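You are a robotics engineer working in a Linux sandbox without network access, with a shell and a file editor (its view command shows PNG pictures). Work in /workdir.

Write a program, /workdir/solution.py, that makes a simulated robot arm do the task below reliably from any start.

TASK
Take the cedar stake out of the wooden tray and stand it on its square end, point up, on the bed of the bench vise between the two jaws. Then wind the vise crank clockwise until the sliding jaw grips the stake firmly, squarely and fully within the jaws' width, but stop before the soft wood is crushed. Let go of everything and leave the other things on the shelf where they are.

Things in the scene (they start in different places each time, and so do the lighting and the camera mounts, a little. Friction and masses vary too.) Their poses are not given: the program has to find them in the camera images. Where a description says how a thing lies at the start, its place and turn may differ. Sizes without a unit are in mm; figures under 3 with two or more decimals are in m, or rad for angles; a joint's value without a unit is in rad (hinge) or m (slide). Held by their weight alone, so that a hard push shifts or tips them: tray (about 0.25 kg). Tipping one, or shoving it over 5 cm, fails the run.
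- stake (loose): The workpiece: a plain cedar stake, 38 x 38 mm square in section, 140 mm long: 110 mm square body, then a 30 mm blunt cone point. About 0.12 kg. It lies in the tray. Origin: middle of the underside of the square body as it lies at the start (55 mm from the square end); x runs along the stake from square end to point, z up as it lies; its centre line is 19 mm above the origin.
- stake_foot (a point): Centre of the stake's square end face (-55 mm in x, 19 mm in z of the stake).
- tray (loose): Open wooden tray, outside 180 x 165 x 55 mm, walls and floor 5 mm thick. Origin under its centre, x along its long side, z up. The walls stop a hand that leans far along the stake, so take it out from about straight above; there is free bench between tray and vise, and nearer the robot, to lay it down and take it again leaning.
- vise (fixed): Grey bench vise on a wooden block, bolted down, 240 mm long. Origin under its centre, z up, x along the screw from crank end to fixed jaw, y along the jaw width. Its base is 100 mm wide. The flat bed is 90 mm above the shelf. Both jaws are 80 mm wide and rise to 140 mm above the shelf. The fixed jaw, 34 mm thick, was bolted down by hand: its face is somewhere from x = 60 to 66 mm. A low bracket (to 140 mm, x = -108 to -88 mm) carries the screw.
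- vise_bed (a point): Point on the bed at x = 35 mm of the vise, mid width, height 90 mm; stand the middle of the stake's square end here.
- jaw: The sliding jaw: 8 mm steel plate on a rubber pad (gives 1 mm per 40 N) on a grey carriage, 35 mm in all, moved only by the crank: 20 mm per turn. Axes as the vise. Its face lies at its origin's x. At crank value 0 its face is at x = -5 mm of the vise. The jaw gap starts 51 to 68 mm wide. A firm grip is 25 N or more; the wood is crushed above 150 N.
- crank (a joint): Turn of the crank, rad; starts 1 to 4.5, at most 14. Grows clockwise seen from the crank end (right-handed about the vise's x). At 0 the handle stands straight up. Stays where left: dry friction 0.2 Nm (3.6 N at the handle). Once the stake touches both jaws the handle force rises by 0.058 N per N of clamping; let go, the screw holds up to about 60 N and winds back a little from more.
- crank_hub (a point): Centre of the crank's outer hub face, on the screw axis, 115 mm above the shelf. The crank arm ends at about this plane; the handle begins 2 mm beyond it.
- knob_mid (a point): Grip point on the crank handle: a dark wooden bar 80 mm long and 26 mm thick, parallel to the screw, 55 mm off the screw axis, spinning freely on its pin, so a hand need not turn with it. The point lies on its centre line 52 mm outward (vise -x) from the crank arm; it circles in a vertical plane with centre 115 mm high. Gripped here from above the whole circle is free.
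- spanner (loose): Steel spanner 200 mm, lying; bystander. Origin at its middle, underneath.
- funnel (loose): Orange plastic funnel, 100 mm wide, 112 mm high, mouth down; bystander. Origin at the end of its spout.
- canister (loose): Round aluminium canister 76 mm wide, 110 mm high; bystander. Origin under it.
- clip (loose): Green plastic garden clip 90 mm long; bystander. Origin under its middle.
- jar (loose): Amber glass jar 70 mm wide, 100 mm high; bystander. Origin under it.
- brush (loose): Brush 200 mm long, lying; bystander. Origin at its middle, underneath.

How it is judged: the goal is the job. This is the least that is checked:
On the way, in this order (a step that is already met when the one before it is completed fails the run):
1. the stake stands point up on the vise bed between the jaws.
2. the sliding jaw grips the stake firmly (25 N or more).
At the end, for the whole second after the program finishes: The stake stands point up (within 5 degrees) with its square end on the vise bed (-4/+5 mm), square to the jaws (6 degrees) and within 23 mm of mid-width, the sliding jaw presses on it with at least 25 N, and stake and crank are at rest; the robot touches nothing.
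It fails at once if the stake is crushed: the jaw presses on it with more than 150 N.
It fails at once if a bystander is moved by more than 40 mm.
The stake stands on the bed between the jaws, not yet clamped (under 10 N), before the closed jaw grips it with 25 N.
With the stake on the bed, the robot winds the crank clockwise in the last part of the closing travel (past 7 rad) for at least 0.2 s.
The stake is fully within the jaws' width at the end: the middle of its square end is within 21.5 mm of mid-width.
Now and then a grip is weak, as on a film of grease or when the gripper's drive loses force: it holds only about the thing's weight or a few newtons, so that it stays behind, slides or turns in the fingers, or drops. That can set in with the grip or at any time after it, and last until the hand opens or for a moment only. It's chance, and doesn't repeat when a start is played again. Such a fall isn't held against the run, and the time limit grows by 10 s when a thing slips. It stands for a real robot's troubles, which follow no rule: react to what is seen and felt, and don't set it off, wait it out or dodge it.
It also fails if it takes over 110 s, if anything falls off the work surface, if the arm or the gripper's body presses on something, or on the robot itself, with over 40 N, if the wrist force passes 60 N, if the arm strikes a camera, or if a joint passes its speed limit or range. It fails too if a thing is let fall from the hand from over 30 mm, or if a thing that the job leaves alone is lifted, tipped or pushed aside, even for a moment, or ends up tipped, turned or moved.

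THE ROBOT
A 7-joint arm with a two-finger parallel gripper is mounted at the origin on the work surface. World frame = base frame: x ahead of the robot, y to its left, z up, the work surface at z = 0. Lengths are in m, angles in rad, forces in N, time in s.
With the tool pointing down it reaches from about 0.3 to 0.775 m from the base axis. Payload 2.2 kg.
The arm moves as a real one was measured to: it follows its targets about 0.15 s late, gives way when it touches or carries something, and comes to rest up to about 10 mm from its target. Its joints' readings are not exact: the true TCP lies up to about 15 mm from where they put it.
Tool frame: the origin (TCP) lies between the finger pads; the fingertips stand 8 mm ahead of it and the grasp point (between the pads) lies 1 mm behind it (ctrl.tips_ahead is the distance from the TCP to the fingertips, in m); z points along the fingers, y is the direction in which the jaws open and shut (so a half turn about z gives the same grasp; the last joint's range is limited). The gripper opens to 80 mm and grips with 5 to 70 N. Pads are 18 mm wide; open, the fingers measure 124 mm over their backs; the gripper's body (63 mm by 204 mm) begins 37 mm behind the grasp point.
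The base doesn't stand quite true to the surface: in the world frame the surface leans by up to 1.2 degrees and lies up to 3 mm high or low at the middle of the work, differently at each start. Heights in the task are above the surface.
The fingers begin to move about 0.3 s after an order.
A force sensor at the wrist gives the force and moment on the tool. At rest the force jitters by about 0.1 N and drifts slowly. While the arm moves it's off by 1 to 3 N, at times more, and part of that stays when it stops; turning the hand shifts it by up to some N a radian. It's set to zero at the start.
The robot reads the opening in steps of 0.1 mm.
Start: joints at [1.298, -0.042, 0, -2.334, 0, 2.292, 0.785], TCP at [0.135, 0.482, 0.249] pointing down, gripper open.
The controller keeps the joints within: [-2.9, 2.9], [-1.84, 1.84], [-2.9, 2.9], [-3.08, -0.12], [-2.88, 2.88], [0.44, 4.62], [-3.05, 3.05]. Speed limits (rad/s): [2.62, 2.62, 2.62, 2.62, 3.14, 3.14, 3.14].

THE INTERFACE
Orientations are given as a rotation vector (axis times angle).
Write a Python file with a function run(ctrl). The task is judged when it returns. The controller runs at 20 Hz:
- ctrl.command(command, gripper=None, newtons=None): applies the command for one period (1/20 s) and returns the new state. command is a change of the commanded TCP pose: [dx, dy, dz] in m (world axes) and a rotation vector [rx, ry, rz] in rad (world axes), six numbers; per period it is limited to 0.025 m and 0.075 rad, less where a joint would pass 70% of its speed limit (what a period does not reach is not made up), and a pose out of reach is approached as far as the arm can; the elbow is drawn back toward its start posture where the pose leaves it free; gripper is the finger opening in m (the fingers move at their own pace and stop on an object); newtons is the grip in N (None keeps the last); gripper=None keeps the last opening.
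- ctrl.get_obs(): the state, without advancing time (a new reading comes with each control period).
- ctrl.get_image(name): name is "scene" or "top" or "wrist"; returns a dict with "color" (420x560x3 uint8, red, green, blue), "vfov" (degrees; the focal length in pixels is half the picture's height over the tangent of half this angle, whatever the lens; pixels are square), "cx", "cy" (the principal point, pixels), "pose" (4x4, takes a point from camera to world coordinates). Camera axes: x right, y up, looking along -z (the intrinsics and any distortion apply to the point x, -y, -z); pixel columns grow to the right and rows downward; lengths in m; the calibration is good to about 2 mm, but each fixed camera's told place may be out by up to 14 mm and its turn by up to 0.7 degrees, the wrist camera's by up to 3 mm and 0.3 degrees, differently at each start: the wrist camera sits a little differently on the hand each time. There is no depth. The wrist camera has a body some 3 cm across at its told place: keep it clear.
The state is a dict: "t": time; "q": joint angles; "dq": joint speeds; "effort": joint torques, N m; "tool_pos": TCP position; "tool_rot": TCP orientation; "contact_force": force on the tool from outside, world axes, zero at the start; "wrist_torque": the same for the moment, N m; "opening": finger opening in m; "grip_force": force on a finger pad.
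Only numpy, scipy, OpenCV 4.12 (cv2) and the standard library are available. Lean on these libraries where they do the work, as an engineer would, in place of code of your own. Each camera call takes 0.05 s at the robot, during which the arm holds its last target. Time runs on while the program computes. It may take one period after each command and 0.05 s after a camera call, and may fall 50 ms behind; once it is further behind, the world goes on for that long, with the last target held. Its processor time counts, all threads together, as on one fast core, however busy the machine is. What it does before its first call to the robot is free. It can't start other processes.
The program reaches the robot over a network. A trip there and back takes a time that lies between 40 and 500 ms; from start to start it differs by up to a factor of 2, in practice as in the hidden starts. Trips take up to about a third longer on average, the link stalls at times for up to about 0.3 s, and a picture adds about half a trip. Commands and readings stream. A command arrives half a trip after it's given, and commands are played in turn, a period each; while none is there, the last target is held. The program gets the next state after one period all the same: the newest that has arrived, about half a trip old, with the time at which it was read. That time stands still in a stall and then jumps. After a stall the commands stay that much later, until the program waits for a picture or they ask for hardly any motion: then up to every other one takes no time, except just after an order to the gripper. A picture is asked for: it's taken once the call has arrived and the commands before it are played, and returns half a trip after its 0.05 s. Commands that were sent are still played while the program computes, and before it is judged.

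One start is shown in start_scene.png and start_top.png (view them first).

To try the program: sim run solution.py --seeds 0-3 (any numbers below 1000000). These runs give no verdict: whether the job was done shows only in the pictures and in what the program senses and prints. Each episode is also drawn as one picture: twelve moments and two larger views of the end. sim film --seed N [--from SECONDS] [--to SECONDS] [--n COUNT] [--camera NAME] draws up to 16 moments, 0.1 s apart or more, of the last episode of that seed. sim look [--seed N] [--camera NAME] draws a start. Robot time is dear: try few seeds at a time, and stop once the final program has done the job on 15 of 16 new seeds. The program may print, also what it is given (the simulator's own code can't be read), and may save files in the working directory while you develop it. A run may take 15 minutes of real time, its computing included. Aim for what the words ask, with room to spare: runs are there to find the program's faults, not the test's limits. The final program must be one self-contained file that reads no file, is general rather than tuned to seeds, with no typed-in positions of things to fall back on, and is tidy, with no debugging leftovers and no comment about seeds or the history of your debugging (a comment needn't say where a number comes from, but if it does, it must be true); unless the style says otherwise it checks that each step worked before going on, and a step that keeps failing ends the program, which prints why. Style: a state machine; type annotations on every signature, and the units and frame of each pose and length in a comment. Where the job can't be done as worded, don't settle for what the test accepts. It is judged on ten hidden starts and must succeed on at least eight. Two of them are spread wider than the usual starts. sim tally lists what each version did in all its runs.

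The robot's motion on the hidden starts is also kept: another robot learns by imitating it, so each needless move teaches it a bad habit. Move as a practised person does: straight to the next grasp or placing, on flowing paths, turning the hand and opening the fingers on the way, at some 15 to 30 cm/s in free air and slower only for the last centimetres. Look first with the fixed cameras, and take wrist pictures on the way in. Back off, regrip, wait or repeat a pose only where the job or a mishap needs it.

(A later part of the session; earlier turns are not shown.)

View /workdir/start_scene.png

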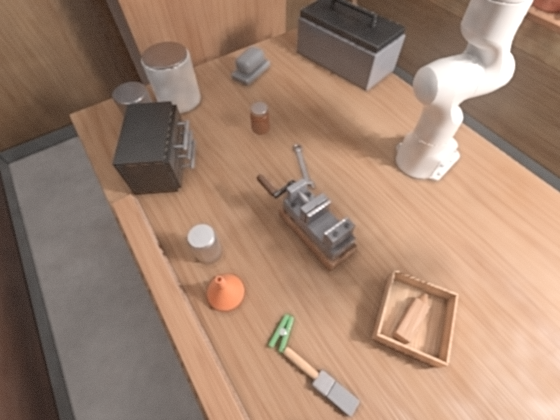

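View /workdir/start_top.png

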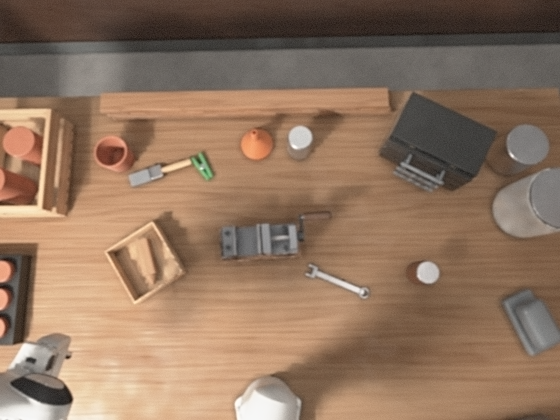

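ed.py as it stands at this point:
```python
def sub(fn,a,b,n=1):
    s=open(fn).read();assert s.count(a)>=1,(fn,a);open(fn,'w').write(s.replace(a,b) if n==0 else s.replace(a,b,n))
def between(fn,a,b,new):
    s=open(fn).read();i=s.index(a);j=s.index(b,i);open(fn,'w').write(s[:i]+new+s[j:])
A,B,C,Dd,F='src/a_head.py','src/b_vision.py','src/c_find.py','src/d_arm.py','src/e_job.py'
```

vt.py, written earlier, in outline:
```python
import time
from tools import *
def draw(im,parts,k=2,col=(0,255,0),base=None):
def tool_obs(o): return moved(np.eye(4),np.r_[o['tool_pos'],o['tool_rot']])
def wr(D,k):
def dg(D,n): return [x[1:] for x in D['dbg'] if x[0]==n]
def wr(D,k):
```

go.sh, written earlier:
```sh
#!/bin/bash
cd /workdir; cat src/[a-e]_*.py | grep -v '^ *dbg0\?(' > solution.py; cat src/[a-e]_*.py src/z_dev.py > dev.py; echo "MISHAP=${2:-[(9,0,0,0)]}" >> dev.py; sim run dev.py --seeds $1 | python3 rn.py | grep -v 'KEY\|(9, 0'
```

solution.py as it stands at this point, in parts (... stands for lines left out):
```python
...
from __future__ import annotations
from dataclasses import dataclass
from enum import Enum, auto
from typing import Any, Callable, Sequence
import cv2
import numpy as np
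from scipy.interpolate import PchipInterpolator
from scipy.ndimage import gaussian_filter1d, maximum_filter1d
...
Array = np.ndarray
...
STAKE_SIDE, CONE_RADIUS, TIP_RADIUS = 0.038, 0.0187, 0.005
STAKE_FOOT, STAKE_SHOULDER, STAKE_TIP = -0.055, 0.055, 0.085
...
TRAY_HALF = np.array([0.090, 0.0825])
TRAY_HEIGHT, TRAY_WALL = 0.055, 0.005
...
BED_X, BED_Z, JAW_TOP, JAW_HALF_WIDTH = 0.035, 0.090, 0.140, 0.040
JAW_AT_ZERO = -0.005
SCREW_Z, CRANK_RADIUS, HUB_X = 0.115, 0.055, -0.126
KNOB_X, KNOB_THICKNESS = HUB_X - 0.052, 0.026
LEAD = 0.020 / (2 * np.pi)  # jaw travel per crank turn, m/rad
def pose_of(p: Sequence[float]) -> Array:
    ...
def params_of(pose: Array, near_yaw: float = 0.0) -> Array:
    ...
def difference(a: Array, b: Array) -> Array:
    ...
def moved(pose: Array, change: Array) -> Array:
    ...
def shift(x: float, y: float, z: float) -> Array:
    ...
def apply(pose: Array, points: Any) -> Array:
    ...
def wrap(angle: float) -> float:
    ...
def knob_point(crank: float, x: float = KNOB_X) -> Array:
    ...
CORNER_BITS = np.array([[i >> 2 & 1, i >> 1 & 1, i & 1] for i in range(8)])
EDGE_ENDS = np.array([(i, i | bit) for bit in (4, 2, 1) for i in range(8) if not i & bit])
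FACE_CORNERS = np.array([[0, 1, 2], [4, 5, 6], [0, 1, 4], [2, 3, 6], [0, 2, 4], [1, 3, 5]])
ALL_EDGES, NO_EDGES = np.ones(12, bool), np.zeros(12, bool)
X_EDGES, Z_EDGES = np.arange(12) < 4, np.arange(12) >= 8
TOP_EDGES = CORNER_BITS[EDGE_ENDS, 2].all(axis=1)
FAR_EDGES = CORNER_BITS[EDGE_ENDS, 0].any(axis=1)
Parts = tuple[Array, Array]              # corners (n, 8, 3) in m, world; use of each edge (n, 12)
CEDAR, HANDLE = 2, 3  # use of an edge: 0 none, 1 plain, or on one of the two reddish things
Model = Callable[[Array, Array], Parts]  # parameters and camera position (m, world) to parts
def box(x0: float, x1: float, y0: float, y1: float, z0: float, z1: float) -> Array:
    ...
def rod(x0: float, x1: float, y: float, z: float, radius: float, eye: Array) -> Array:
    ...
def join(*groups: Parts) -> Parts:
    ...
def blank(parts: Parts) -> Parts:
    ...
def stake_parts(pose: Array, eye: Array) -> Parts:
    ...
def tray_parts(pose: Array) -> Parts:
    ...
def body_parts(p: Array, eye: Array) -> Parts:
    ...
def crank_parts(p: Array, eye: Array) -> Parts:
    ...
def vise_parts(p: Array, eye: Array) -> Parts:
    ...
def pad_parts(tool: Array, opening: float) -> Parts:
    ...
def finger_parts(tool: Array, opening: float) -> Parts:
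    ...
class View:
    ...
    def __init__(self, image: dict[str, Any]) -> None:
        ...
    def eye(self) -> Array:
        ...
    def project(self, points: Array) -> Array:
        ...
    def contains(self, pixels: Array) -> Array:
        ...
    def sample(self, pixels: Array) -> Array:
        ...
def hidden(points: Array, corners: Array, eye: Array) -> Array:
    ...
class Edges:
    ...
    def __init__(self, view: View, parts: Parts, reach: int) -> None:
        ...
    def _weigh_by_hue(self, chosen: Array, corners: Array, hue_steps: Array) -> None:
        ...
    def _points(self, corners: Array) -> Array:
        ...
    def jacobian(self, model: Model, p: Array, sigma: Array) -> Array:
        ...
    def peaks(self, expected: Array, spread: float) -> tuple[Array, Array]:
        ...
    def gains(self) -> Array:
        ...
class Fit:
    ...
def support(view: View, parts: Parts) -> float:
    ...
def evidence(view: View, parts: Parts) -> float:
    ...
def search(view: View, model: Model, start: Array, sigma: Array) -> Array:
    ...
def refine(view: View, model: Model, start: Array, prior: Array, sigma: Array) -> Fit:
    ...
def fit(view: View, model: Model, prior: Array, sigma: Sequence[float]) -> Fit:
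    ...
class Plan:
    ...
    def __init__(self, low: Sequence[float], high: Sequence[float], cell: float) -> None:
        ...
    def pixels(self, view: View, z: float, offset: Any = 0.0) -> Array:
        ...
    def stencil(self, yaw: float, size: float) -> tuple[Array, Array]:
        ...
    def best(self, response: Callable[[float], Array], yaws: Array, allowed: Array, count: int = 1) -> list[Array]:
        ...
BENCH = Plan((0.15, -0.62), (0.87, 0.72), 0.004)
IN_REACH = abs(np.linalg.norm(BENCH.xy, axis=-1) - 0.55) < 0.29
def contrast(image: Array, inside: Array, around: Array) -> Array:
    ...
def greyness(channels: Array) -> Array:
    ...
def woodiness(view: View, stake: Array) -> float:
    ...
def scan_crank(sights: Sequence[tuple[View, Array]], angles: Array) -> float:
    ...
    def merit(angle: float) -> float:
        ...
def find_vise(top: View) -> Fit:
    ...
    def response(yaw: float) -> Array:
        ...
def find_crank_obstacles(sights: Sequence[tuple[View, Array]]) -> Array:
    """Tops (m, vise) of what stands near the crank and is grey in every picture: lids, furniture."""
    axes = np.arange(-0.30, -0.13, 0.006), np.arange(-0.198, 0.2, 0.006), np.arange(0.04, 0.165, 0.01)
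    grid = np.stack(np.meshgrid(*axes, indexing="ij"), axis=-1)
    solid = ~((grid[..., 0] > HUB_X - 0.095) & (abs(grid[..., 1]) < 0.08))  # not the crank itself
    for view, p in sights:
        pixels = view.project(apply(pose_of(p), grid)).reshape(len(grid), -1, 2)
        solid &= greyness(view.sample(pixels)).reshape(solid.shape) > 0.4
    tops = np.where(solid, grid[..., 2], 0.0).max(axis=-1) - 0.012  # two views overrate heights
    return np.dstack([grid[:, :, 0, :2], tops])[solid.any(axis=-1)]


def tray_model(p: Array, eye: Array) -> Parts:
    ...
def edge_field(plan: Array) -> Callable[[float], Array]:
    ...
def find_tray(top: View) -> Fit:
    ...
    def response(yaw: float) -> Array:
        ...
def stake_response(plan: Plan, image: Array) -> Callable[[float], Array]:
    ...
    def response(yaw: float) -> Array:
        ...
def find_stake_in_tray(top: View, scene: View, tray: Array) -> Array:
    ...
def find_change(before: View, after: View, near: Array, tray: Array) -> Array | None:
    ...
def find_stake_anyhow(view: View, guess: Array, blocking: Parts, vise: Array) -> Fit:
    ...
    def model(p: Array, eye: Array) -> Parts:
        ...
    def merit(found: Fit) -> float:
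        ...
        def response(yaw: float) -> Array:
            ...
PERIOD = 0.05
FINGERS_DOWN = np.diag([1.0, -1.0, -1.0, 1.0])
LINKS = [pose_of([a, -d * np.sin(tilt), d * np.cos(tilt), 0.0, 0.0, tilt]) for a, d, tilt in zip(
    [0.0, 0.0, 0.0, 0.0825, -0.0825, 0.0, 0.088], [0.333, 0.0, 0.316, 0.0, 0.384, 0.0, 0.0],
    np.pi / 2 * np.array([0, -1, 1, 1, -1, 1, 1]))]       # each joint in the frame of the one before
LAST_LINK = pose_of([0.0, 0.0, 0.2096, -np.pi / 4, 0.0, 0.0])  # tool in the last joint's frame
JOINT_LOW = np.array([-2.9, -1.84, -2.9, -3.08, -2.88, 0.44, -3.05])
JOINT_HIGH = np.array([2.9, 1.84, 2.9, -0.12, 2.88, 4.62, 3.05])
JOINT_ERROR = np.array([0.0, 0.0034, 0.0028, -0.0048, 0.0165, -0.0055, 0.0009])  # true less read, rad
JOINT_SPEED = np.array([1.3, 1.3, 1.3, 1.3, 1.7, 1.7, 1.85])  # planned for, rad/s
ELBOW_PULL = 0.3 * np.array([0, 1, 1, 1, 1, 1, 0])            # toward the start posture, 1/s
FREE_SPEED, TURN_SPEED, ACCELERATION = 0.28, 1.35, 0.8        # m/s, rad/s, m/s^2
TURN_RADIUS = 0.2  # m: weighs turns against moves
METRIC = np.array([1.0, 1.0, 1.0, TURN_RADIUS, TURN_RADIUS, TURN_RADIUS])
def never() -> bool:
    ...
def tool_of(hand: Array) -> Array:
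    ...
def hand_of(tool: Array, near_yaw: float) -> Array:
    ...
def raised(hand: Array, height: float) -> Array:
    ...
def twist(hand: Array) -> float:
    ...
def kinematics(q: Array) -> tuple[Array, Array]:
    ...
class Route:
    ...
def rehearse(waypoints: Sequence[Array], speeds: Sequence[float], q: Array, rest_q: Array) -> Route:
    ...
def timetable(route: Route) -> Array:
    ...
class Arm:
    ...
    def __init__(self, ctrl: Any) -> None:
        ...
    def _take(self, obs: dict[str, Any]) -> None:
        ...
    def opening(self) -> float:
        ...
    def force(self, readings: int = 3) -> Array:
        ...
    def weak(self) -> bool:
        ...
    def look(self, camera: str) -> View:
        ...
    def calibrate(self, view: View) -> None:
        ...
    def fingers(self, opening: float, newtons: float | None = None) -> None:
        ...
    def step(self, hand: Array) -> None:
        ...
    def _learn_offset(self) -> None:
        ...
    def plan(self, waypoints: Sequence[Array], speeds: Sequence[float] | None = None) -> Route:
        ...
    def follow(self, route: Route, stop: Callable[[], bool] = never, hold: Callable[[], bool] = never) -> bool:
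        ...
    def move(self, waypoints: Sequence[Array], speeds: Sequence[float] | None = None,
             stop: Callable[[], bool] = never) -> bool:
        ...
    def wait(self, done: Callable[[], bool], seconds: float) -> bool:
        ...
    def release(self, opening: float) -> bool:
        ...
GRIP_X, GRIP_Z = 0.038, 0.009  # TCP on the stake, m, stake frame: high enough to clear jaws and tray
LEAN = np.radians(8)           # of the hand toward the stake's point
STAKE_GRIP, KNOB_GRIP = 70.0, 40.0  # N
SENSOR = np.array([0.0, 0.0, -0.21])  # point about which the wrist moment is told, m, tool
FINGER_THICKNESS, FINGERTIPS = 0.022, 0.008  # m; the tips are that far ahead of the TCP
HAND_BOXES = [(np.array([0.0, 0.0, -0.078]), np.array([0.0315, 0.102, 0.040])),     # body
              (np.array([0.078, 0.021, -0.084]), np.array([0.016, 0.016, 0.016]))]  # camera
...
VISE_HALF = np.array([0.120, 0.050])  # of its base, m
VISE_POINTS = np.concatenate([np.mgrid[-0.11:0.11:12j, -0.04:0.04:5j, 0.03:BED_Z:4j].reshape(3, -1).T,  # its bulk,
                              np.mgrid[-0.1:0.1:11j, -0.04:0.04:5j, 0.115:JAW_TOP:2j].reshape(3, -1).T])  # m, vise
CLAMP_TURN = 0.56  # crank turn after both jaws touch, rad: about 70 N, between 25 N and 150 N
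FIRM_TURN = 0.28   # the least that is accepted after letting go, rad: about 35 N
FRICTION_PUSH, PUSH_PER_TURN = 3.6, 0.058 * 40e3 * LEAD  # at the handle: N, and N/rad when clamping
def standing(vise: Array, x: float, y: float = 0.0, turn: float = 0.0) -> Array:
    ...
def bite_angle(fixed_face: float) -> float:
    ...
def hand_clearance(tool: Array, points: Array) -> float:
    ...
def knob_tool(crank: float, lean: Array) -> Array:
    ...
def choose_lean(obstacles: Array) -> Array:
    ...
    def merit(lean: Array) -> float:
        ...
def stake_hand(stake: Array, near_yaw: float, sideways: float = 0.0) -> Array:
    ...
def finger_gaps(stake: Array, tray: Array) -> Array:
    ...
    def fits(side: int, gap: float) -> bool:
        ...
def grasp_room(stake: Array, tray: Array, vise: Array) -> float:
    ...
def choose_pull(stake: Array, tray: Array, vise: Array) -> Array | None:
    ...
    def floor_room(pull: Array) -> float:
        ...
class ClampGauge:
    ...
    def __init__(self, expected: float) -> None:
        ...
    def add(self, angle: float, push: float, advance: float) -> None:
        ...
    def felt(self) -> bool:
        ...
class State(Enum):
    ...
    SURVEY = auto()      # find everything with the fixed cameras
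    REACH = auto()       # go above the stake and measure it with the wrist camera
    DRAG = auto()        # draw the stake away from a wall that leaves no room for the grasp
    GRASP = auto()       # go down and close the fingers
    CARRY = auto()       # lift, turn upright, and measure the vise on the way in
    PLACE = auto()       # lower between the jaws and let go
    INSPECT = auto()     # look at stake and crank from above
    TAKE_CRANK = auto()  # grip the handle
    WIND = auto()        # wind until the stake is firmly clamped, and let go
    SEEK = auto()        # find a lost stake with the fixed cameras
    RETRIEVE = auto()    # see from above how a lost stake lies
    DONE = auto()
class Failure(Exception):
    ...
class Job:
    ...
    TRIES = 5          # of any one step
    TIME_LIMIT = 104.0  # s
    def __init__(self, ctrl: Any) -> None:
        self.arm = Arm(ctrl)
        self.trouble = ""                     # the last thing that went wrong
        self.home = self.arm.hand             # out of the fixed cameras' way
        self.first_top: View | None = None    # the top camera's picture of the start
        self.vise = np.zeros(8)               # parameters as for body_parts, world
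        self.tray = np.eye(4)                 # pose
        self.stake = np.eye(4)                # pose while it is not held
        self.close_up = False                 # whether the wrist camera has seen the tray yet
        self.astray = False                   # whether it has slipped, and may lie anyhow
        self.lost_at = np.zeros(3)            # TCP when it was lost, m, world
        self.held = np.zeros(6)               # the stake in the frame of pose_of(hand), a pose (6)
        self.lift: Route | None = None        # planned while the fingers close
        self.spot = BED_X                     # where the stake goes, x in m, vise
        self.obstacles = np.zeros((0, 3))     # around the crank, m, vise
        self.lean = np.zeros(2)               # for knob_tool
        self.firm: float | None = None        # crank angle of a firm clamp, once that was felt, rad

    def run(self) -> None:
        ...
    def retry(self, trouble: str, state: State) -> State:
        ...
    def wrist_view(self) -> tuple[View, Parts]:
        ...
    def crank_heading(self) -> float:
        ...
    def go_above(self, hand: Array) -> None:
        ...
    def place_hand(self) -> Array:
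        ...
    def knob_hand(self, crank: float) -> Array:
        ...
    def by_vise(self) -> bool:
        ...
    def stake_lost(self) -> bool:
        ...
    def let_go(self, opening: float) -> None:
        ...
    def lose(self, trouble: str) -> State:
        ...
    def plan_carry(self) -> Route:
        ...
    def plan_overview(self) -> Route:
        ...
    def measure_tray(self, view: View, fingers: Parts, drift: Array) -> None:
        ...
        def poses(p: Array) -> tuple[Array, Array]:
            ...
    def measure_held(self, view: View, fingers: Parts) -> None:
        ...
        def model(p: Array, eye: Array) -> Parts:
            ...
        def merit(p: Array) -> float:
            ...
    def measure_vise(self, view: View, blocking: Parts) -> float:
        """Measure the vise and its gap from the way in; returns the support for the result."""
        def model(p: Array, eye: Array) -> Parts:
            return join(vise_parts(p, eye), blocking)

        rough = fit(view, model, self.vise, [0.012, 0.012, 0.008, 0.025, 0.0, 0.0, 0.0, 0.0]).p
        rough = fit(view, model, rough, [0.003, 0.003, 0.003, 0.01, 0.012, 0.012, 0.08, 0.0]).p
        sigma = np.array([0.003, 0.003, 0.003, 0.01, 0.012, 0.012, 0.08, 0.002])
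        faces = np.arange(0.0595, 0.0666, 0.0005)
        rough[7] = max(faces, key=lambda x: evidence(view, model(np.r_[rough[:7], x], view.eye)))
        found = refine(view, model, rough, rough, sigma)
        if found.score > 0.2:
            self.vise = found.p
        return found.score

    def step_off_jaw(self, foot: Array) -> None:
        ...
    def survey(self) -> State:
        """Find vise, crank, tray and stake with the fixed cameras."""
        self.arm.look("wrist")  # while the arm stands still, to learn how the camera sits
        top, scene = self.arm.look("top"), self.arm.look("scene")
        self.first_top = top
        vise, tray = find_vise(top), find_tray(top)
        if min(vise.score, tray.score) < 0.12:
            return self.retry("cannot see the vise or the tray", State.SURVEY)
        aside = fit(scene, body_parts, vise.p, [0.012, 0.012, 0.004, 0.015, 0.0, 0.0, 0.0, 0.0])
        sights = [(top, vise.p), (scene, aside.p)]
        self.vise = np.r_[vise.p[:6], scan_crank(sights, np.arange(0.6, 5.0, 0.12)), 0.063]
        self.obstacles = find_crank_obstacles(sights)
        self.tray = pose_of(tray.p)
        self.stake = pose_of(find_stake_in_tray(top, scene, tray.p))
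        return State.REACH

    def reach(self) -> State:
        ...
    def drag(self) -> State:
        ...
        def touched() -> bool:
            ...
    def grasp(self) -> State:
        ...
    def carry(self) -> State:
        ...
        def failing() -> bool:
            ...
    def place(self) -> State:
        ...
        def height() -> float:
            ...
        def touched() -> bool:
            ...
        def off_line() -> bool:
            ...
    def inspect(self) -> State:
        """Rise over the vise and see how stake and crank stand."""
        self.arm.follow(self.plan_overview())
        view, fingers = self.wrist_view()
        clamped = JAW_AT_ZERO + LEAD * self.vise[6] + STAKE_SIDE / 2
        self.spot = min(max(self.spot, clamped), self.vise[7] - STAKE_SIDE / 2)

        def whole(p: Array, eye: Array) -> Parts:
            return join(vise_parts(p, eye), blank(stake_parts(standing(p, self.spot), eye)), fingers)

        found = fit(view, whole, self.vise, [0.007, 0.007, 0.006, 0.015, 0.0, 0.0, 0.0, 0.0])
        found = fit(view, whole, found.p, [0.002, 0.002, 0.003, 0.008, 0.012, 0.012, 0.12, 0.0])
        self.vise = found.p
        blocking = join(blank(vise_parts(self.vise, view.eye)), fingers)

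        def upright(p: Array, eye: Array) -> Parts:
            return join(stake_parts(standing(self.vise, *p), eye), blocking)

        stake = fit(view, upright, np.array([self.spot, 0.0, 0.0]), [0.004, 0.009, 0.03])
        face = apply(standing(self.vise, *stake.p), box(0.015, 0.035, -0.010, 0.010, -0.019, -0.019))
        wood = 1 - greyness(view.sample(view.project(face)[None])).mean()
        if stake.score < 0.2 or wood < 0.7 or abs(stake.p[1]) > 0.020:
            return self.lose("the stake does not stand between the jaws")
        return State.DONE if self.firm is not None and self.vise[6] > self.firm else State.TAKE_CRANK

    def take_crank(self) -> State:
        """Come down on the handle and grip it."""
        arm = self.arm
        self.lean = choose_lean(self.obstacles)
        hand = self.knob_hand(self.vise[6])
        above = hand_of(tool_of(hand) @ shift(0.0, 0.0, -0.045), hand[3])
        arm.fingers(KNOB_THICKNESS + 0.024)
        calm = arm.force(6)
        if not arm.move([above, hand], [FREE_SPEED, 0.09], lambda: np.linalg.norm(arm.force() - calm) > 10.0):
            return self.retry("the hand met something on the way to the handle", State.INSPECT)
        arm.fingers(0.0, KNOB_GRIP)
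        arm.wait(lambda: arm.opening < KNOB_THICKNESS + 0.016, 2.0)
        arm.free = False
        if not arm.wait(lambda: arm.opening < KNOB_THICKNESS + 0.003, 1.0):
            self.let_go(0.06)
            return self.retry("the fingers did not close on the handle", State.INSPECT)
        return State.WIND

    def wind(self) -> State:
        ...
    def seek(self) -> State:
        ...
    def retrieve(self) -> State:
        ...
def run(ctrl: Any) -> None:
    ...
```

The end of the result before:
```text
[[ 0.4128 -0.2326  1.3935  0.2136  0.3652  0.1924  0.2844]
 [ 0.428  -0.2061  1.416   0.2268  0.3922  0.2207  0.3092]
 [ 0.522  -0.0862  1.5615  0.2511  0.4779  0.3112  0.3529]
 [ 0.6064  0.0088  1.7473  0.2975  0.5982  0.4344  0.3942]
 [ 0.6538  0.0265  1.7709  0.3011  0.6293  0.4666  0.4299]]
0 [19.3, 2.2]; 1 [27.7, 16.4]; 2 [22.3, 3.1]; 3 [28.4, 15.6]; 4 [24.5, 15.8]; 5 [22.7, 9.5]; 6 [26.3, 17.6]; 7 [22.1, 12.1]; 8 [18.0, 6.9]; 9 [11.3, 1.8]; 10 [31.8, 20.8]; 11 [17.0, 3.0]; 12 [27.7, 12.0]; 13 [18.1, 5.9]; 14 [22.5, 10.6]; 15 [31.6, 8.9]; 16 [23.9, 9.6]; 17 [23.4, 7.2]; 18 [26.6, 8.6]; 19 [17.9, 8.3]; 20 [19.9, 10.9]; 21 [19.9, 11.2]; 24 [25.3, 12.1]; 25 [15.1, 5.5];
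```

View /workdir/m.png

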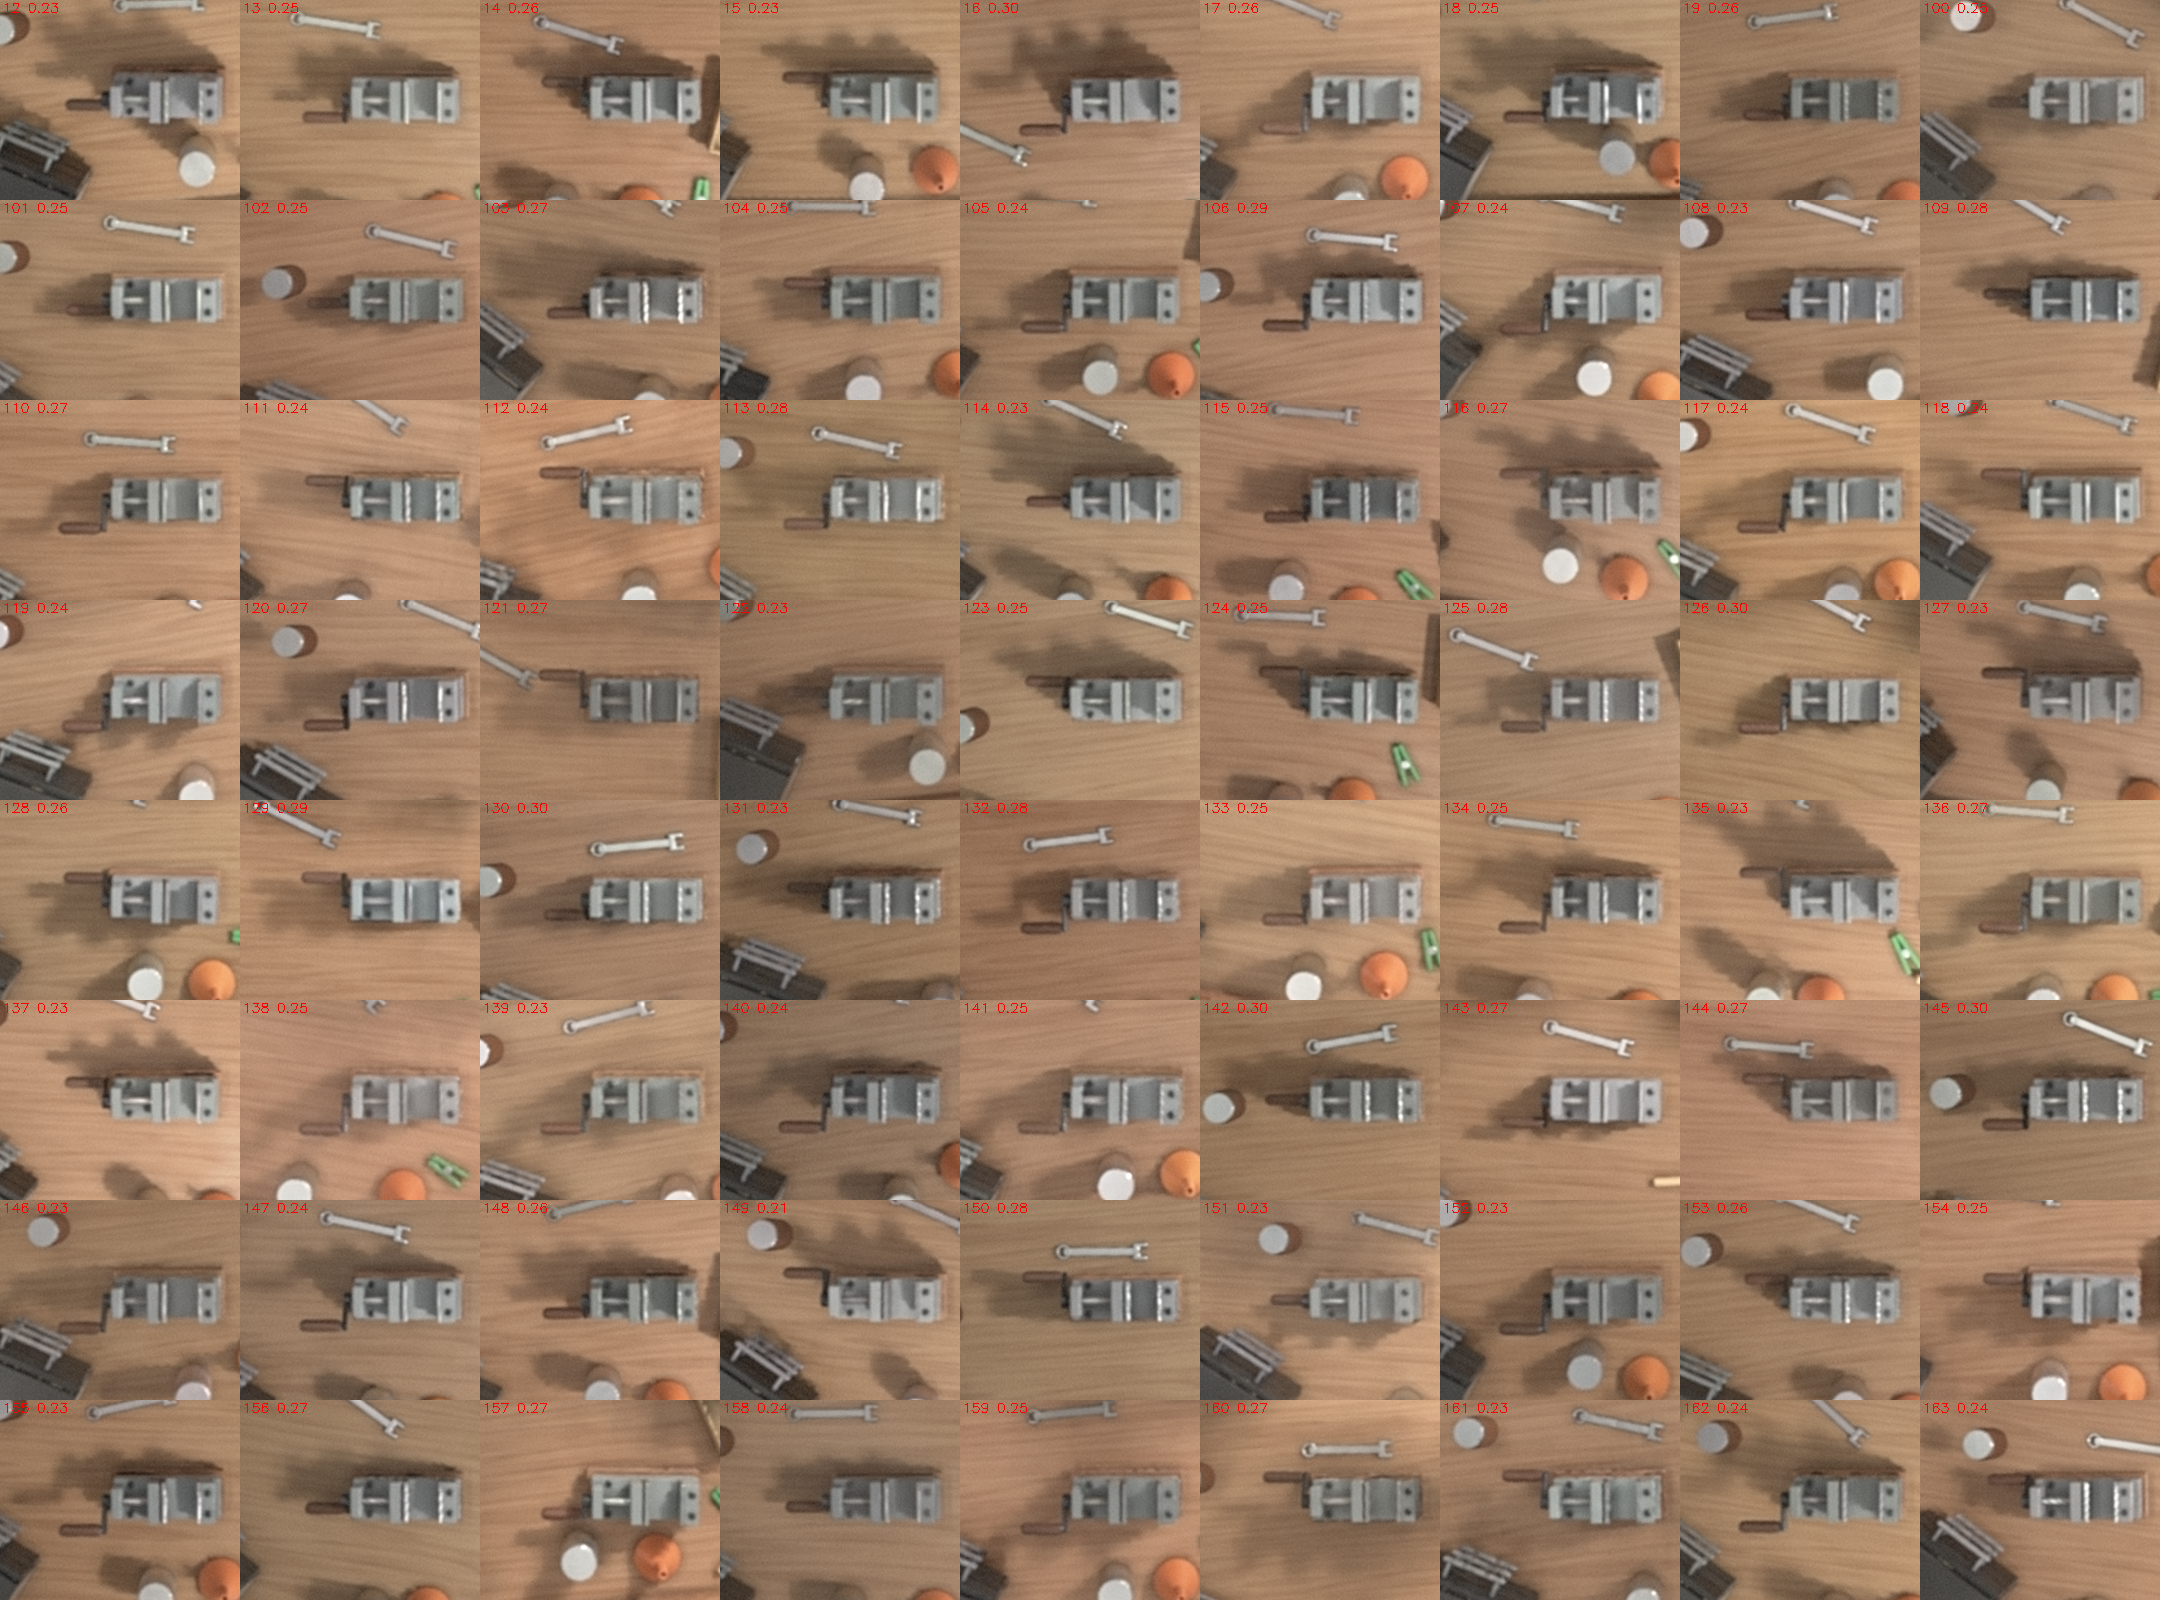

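```bash
cd /workdir && python3 - <<'E'
from ed import *
sub(C,"solid &= greyness(view.sample(pixels)).reshape(solid.shape) > 0.4","solid &= ((greyness(view.sample(pixels)) > 0.4) | ~view.contains(pixels)).reshape(solid.shape)")
sub(C,"# two views overrate heights","# so few views overrate heights")
sub(F,'''        sights = [(top, vise.p), (scene, aside.p)]
        self.vise = np.r_[vise.p[:6], scan_crank(sights, np.arange(0.6, 5.0, 0.12)), 0.063]
        self.obstacles = find_crank_obstacles(sights)
''','''        self.sights = [(top, vise.p), (scene, aside.p)]
        self.vise = np.r_[vise.p[:6], scan_crank(self.sights, np.arange(0.6, 5.0, 0.12)), 0.063]
''')
sub(F,"        self.first_top = top\n","")
sub(F,"        self.first_top: View | None = None    # the top camera's picture of the start\n","        self.sights: list[tuple[View, Array]] = []  # top, scene and overview, each with its vise\n")
sub(F,"self.first_top","self.sights[0][0]")
sub(F,"        self.obstacles = np.zeros((0, 3))     # around the crank, m, vise\n","")
sub(F,"choose_lean(self.obstacles)","choose_lean(find_crank_obstacles(self.sights))")
sub(F,'''        self.vise = found.p
        blocking''','''        self.vise = found.p
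        self.sights[2:] = [(view, found.p)]
        blocking''')
E
cat > t34.py <<'E'
from vt import *
for s in (12,16,18,0,3,24,25):
    D=load(f'r_{s}');top,sc=View(D['im'][1][2]),View(D['im'][2][2]);V=find_vise(top).p;a=fit(sc,body_parts,V,[0.012, 0.012, 0.004, 0.015, 0.0, 0.0, 0.0, 0.0]).p
    W=[x for x in D['im'] if x[1]=='wrist'];k=[i for i,w in enumerate(W) if .068<w[3]['opening']<.072]
    if not k or not dg(D,'inspect'):continue
    im,v,tool,fp=wr(D,k[0]);I=dg(D,'inspect')[0][0][0];S=[(top,V),(sc,a),(v,I)]
    for n in (2,3):
        t=time.time();o=find_crank_obstacles(S[:n]);t1=time.time();l=choose_lean(o);print(s,n,len(o),np.degrees(l),round(min(hand_clearance(knob_tool(a,l),o) for a in np.arange(0,6.3,.2)),3),round(t1-t,2),round(time.time()-t1,2))
E
python3 t34.py; ./go.sh 122,102,145,151 | grep -v 'pads\|gaps\|carry\|gripped\| q '
```

```text
12 2 387 [24. 16.] -0.003 0.0 0.02
12 3 387 [24. 16.] -0.003 0.01 0.02
16 2 37 [24.  8.] 0.01 0.0 0.01
16 3 37 [24.  8.] 0.01 0.01 0.01
18 2 189 [24.  8.] 0.013 0.0 0.02
18 3 189 [24.  8.] 0.013 0.01 0.02
0 2 467 [24. 16.] 0.005 0.0 0.02
0 3 454 [24. 16.] 0.009 0.01 0.02
3 2 66 [0. 0.] 0.027 0.0 0.0
3 3 66 [0. 0.] 0.027 0.01 0.0
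25 2 417 [24.  0.] 0.005 0.0 0.02
25 3 415 [24.  0.] 0.005 0.01 0.02
seed 122: ran (26.18 s, 0.82 s of it while the program computed)
  peaks (forces smoothed over 0.04 s; joint_speed as a share of its limit): {'wrist_N': 14.94, 'joint_speed': 0.55}
  printed:
    3.0 stake [0.4332 0.3694 0.024  2.5133 0.     0.    ] [0.4495 0.3793 0.0207 2.4937 0.     0.    ] s=0.30 [13.1323  1.2199]
    9.9 held [-0.0356  0.     -0.0154 -0.     -0.1432  0.    ] [-0.036  -0.0005 -0.0148 -0.0002 -0.1443  0.0004] s=12.92 [-0.0353 -0.0005 -0.0171 -0.0001 -0.1925  0.0005] s=14.48
    9.9 vise [ 0.617  -0.1672  0.      1.4479  0.      0.      3.24    0.063 ] [ 0.6344 -0.1638  0.0033  1.4482  0.0164 -0.0092  3.265   0.0608] s=0.36
    12.6 placed 0.0331 0.001 [-0.143   0.9099  3.0014] [-0.0008  0.0032  0.0007 -0.0288  0.0032 -0.0016] [ 1.3514 -0.1936 -0.0473]
    15.3 inspect [ 0.6337 -0.1602  0.0015  1.4475  0.0056 -0.0043  3.2153  0.0608] s=0.33 [ 0.0309 -0.0023 -0.0251] s=0.70 1.0 None
    18.0 knob [24. 16.] [-0.4179  0.1919 -0.1237]
    22.2 felt 4.9761 0.4921
    22.2 wound 9.2602 9.6464 8.7254 8.7681 [0.0015 0.005  0.0053] [-0.0026  0.1158]
    24.7 inspect [ 0.6333 -0.1611  0.0011  1.4462  0.0038 -0.0053  9.269   0.0608] s=0.33 [ 0.0442 -0.0027 -0.0079] s=0.68 1.0 9.0481
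    Done: the stake stands clamped in the vise.
seed 102: ran (44.86 s, 1.18 s of it while the program computed)
  peaks (forces smoothed over 0.04 s; joint_speed as a share of its limit): {'wrist_N': 24.84, 'joint_speed': 0.5}
  printed:
    4.1 stake [ 0.5219  0.3053  0.024  -0.3142  0.      0.    ] [ 0.511   0.2947  0.0264 -0.276   0.      0.    ] s=0.48 [27.7174 12.9089]
    8.9 held [-0.0365 -0.     -0.0144 -0.     -0.1424 -0.    ] [-0.0364 -0.0004 -0.013  -0.0003 -0.1442  0.    ] s=5.45 [-0.0338 -0.0004 -0.0175  0.0001 -0.2345  0.0001] s=5.58
    8.9 vise [ 0.484  -0.1812  0.      1.4382  0.      0.      2.52    0.063 ] [ 0.4712 -0.1874 -0.001   1.4308  0.0009 -0.001   2.5742  0.0637] s=0.36
    11.9 placed 0.035 -0.0004 [-1.3396  0.9129  4.6727] [ 0.0004 -0.0005 -0.0006 -0.0242 -0.0035 -0.0006] [ 0.8163 -0.0312 -0.1798]
    15.0 inspect [ 0.4691 -0.1889  0.0019  1.4322 -0.0062  0.0085  2.4466  0.0637] s=0.31 [ 0.024  -0.0029  0.0471] s=0.49 1.0 None
    17.6 knob [0. 0.] [ 0.4439  4.0033 11.6612]
    18.1 wound 2.3033 2.4616 9.6522 9.6522 [0.     0.0001 0.0001] [-0.0001  0.115 ]
    18.6 s: the handle slipped in the fingers
    20.5 inspect [ 0.4685 -0.1859 -0.0022  1.4347 -0.0041  0.0064  2.4539  0.0637] s=0.27 [ 0.0245 -0.0023 -0.0105] s=0.61 1.0 None
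    23.2 knob [0. 0.] [ 0.1374  0.0865 -0.256 ]
    23.7 wound 2.4872 2.4689 9.6522 9.6522 [ 0. -0. -0.] [-0.0007  0.1141]
    24.3 s: the handle slipped in the fingers
    26.2 inspect [ 0.4685 -0.1851 -0.003   1.4347 -0.011   0.0081  2.753   0.0637] s=0.29 [ 0.0254 -0.0022 -0.0053] s=0.59 1.0 None
    29.0 knob [0. 0.] [ 1.1672  4.5661 22.965 ]
    29.4 wound 2.5222 2.768 9.6522 9.6522 [0.0001 0.0003 0.0004] [0.0055 0.1227]
    30.0 s: the handle slipped in the fingers
    32.0 inspect [ 0.4683 -0.1852 -0.0015  1.4354 -0.0116  0.009   2.7598  0.0637] s=0.27 [ 0.0243 -0.0022 -0.0208] s=0.66 1.0 None
    34.7 knob [0. 0.] [-0.2032  0.1508 -0.1747]
    35.1 wound 2.7545 2.7748 9.6522 9.6522 [-0. -0. -0.] [-0.0003  0.1142]
    35.7 s: the handle slipped in the fingers
    37.6 inspect [ 0.4686 -0.1854 -0.0027  1.4349 -0.0089  0.0064  2.965   0.0637] s=0.28 [ 0.0252 -0.0023 -0.0014] s=0.59 1.0 None
    40.4 knob [0. 0.] [-3.7311  2.4618  0.0643]
    40.8 wound 3.0709 2.98 9.6522 9.6522 [0.0001 0.     0.0001] [-0.0004  0.1093]
    41.4 s: the handle slipped in the fingers
    43.4 inspect [ 0.4688 -0.1848 -0.0032  1.4329 -0.0258  0.0067  3.0786  0.0637] s=0.34 [ 0.0276 -0.0021 -0.0073] s=0.65 1.0 None
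    Stopped: TAKE_CRANK keeps failing: the handle slipped in the fingers
seed 145: ran (29.06 s, 0.81 s of it while the program computed)
  peaks (forces smoothed over 0.04 s; joint_speed as a share of its limit): {'wrist_N': 12.97, 'joint_speed': 0.52}
  printed:
    4.2 stake [0.6377 0.2293 0.024  2.3038 0.     0.    ] [0.6485 0.2263 0.0251 2.3531 0.     0.    ] s=0.49 [34.1806 17.3629]
    11.4 held [-0.0352  0.     -0.0151 -0.     -0.1394 -0.    ] [-0.0353 -0.0007 -0.0142 -0.0005 -0.1403  0.0005] s=7.51 [-0.0349 -0.0008 -0.0144 -0.0006 -0.1421  0.0004] s=6.77
    11.4 vise [ 0.4278 -0.1822  0.      1.4519  0.      0.      1.92    0.063 ] [ 0.4317 -0.1912  0.0019  1.4496  0.0091 -0.0108  2.0129  0.0636] s=0.31
    14.1 placed 0.035 -0.0003 [-1.1962 -0.1756  3.4462] [-0.0012 -0.0003 -0.0004 -0.0133 -0.0023  0.0022] [ 0.7604  0.015  -0.0937]
    17.3 inspect [ 0.4314 -0.1917  0.0023  1.4501  0.006  -0.0172  2.0022  0.0636] s=0.32 [ 0.0346 -0.004   0.0723] s=0.45 1.0 None
    19.9 knob [-6.  0.] [-0.6498 -0.3465  0.3242]
    25.1 felt 3.5132 0.4936
    25.1 wound 10.0217 10.3277 9.6035 9.5281 [ 0.0011  0.0016 -0.0012] [-0.0007  0.111 ]
    27.6 inspect [ 0.43   -0.1925  0.002   1.4502  0.0092 -0.0092 10.082   0.0636] s=0.35 [ 0.048  -0.0046 -0.0062] s=0.76 1.0 9.8081
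    Done: the stake stands clamped in the vise.
seed 151: ran (32.17 s, 1.51 s of it while the program computed)
  peaks (forces smoothed over 0.04 s; joint_speed as a share of its limit): {'wrist_N': 12.79, 'joint_speed': 0.66}
  printed:
    3.2 stake [0.35   0.3479 0.024  0.2094 0.     0.    ] [0.3674 0.3425 0.0152 0.2672 0.     0.    ] s=0.29 [19.9641  9.5792]
    6.0 s: the stake slipped out of the fingers
    7.7 anyhow (array([ 0.373,  0.35 ,  0.027,  0.278, -0.305,  0.052]), 0.25, 12.1) (array([0.372, 0.351, 0.016, 0.288, 0.001, 0.089]), 0.31, 14.8) (array([ 0.372,  0.351,  0.015,  0.3  , -0.013, -0.026]), 0.27, 15.5) (array([ 0.372,  0.351,  0.015,  0.298, -0.019, -0.017]), 0.27, 15.4)
    7.7 retrieve [ 0.3681  0.3424  0.0163  0.2643 -0.0168 -0.0079] [ 0.3718  0.3507  0.0146  0.2995 -0.0126 -0.0263] s=0.27
    9.6 stake [ 0.3718  0.3507  0.0146  0.2995 -0.0126 -0.0263] [ 0.3715  0.3508  0.0155  0.3057 -0.0022 -0.0028] s=0.28 [19.6049  0.5671]
    14.7 held [-0.0373 -0.     -0.0166 -0.     -0.1427 -0.    ] [-0.0373 -0.0004 -0.0142 -0.0002 -0.1427 -0.0005] s=8.28 [-0.0344 -0.0005 -0.0216 -0.0007 -0.2726 -0.0001] s=8.04
    14.7 vise [ 0.5047 -0.2012  0.      1.6618  0.      0.      3.12    0.063 ] [ 0.5173 -0.2107  0.0003  1.6419  0.015  -0.0248  3.1668  0.0628] s=0.37
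    17.8 placed 0.0348 0.0004 [-2.4004  1.6572  4.3546] [-0.0004 -0.0006  0.0002 -0.0152 -0.0029  0.0016] [ 0.8564  0.1651 -0.2175]
    20.9 inspect [ 0.5152 -0.2095 -0.0002  1.6415  0.0099 -0.0189  3.067   0.0628] s=0.33 [ 0.0297 -0.0011 -0.0287] s=0.65 1.0 None
    23.6 knob [ 0. 16.] [-0.2497  0.7355  1.2611]
    28.2 felt 3.8556 0.4904
    28.2 wound 9.7386 10.1291 9.364 9.2481 [ 0.0004 -0.0001 -0.0007] [-0.0016  0.112 ]
    30.7 inspect [ 0.5153 -0.2093 -0.001   1.6407  0.0056 -0.0169  9.7102  0.0628] s=0.35 [ 0.0454 -0.0009  0.0172] s=0.69 1.0 9.5281
    Done: the stake stands clamped in the vise.
seed 102 drawn, picture: /workdir/pics/film_75_102.png
seed 122 drawn, picture: /workdir/pics/film_75_122.png
seed 145 drawn, picture: /workdir/pics/film_75_145.png
seed 151 drawn, picture: /workdir/pics/film_75_151.png
4 run
```

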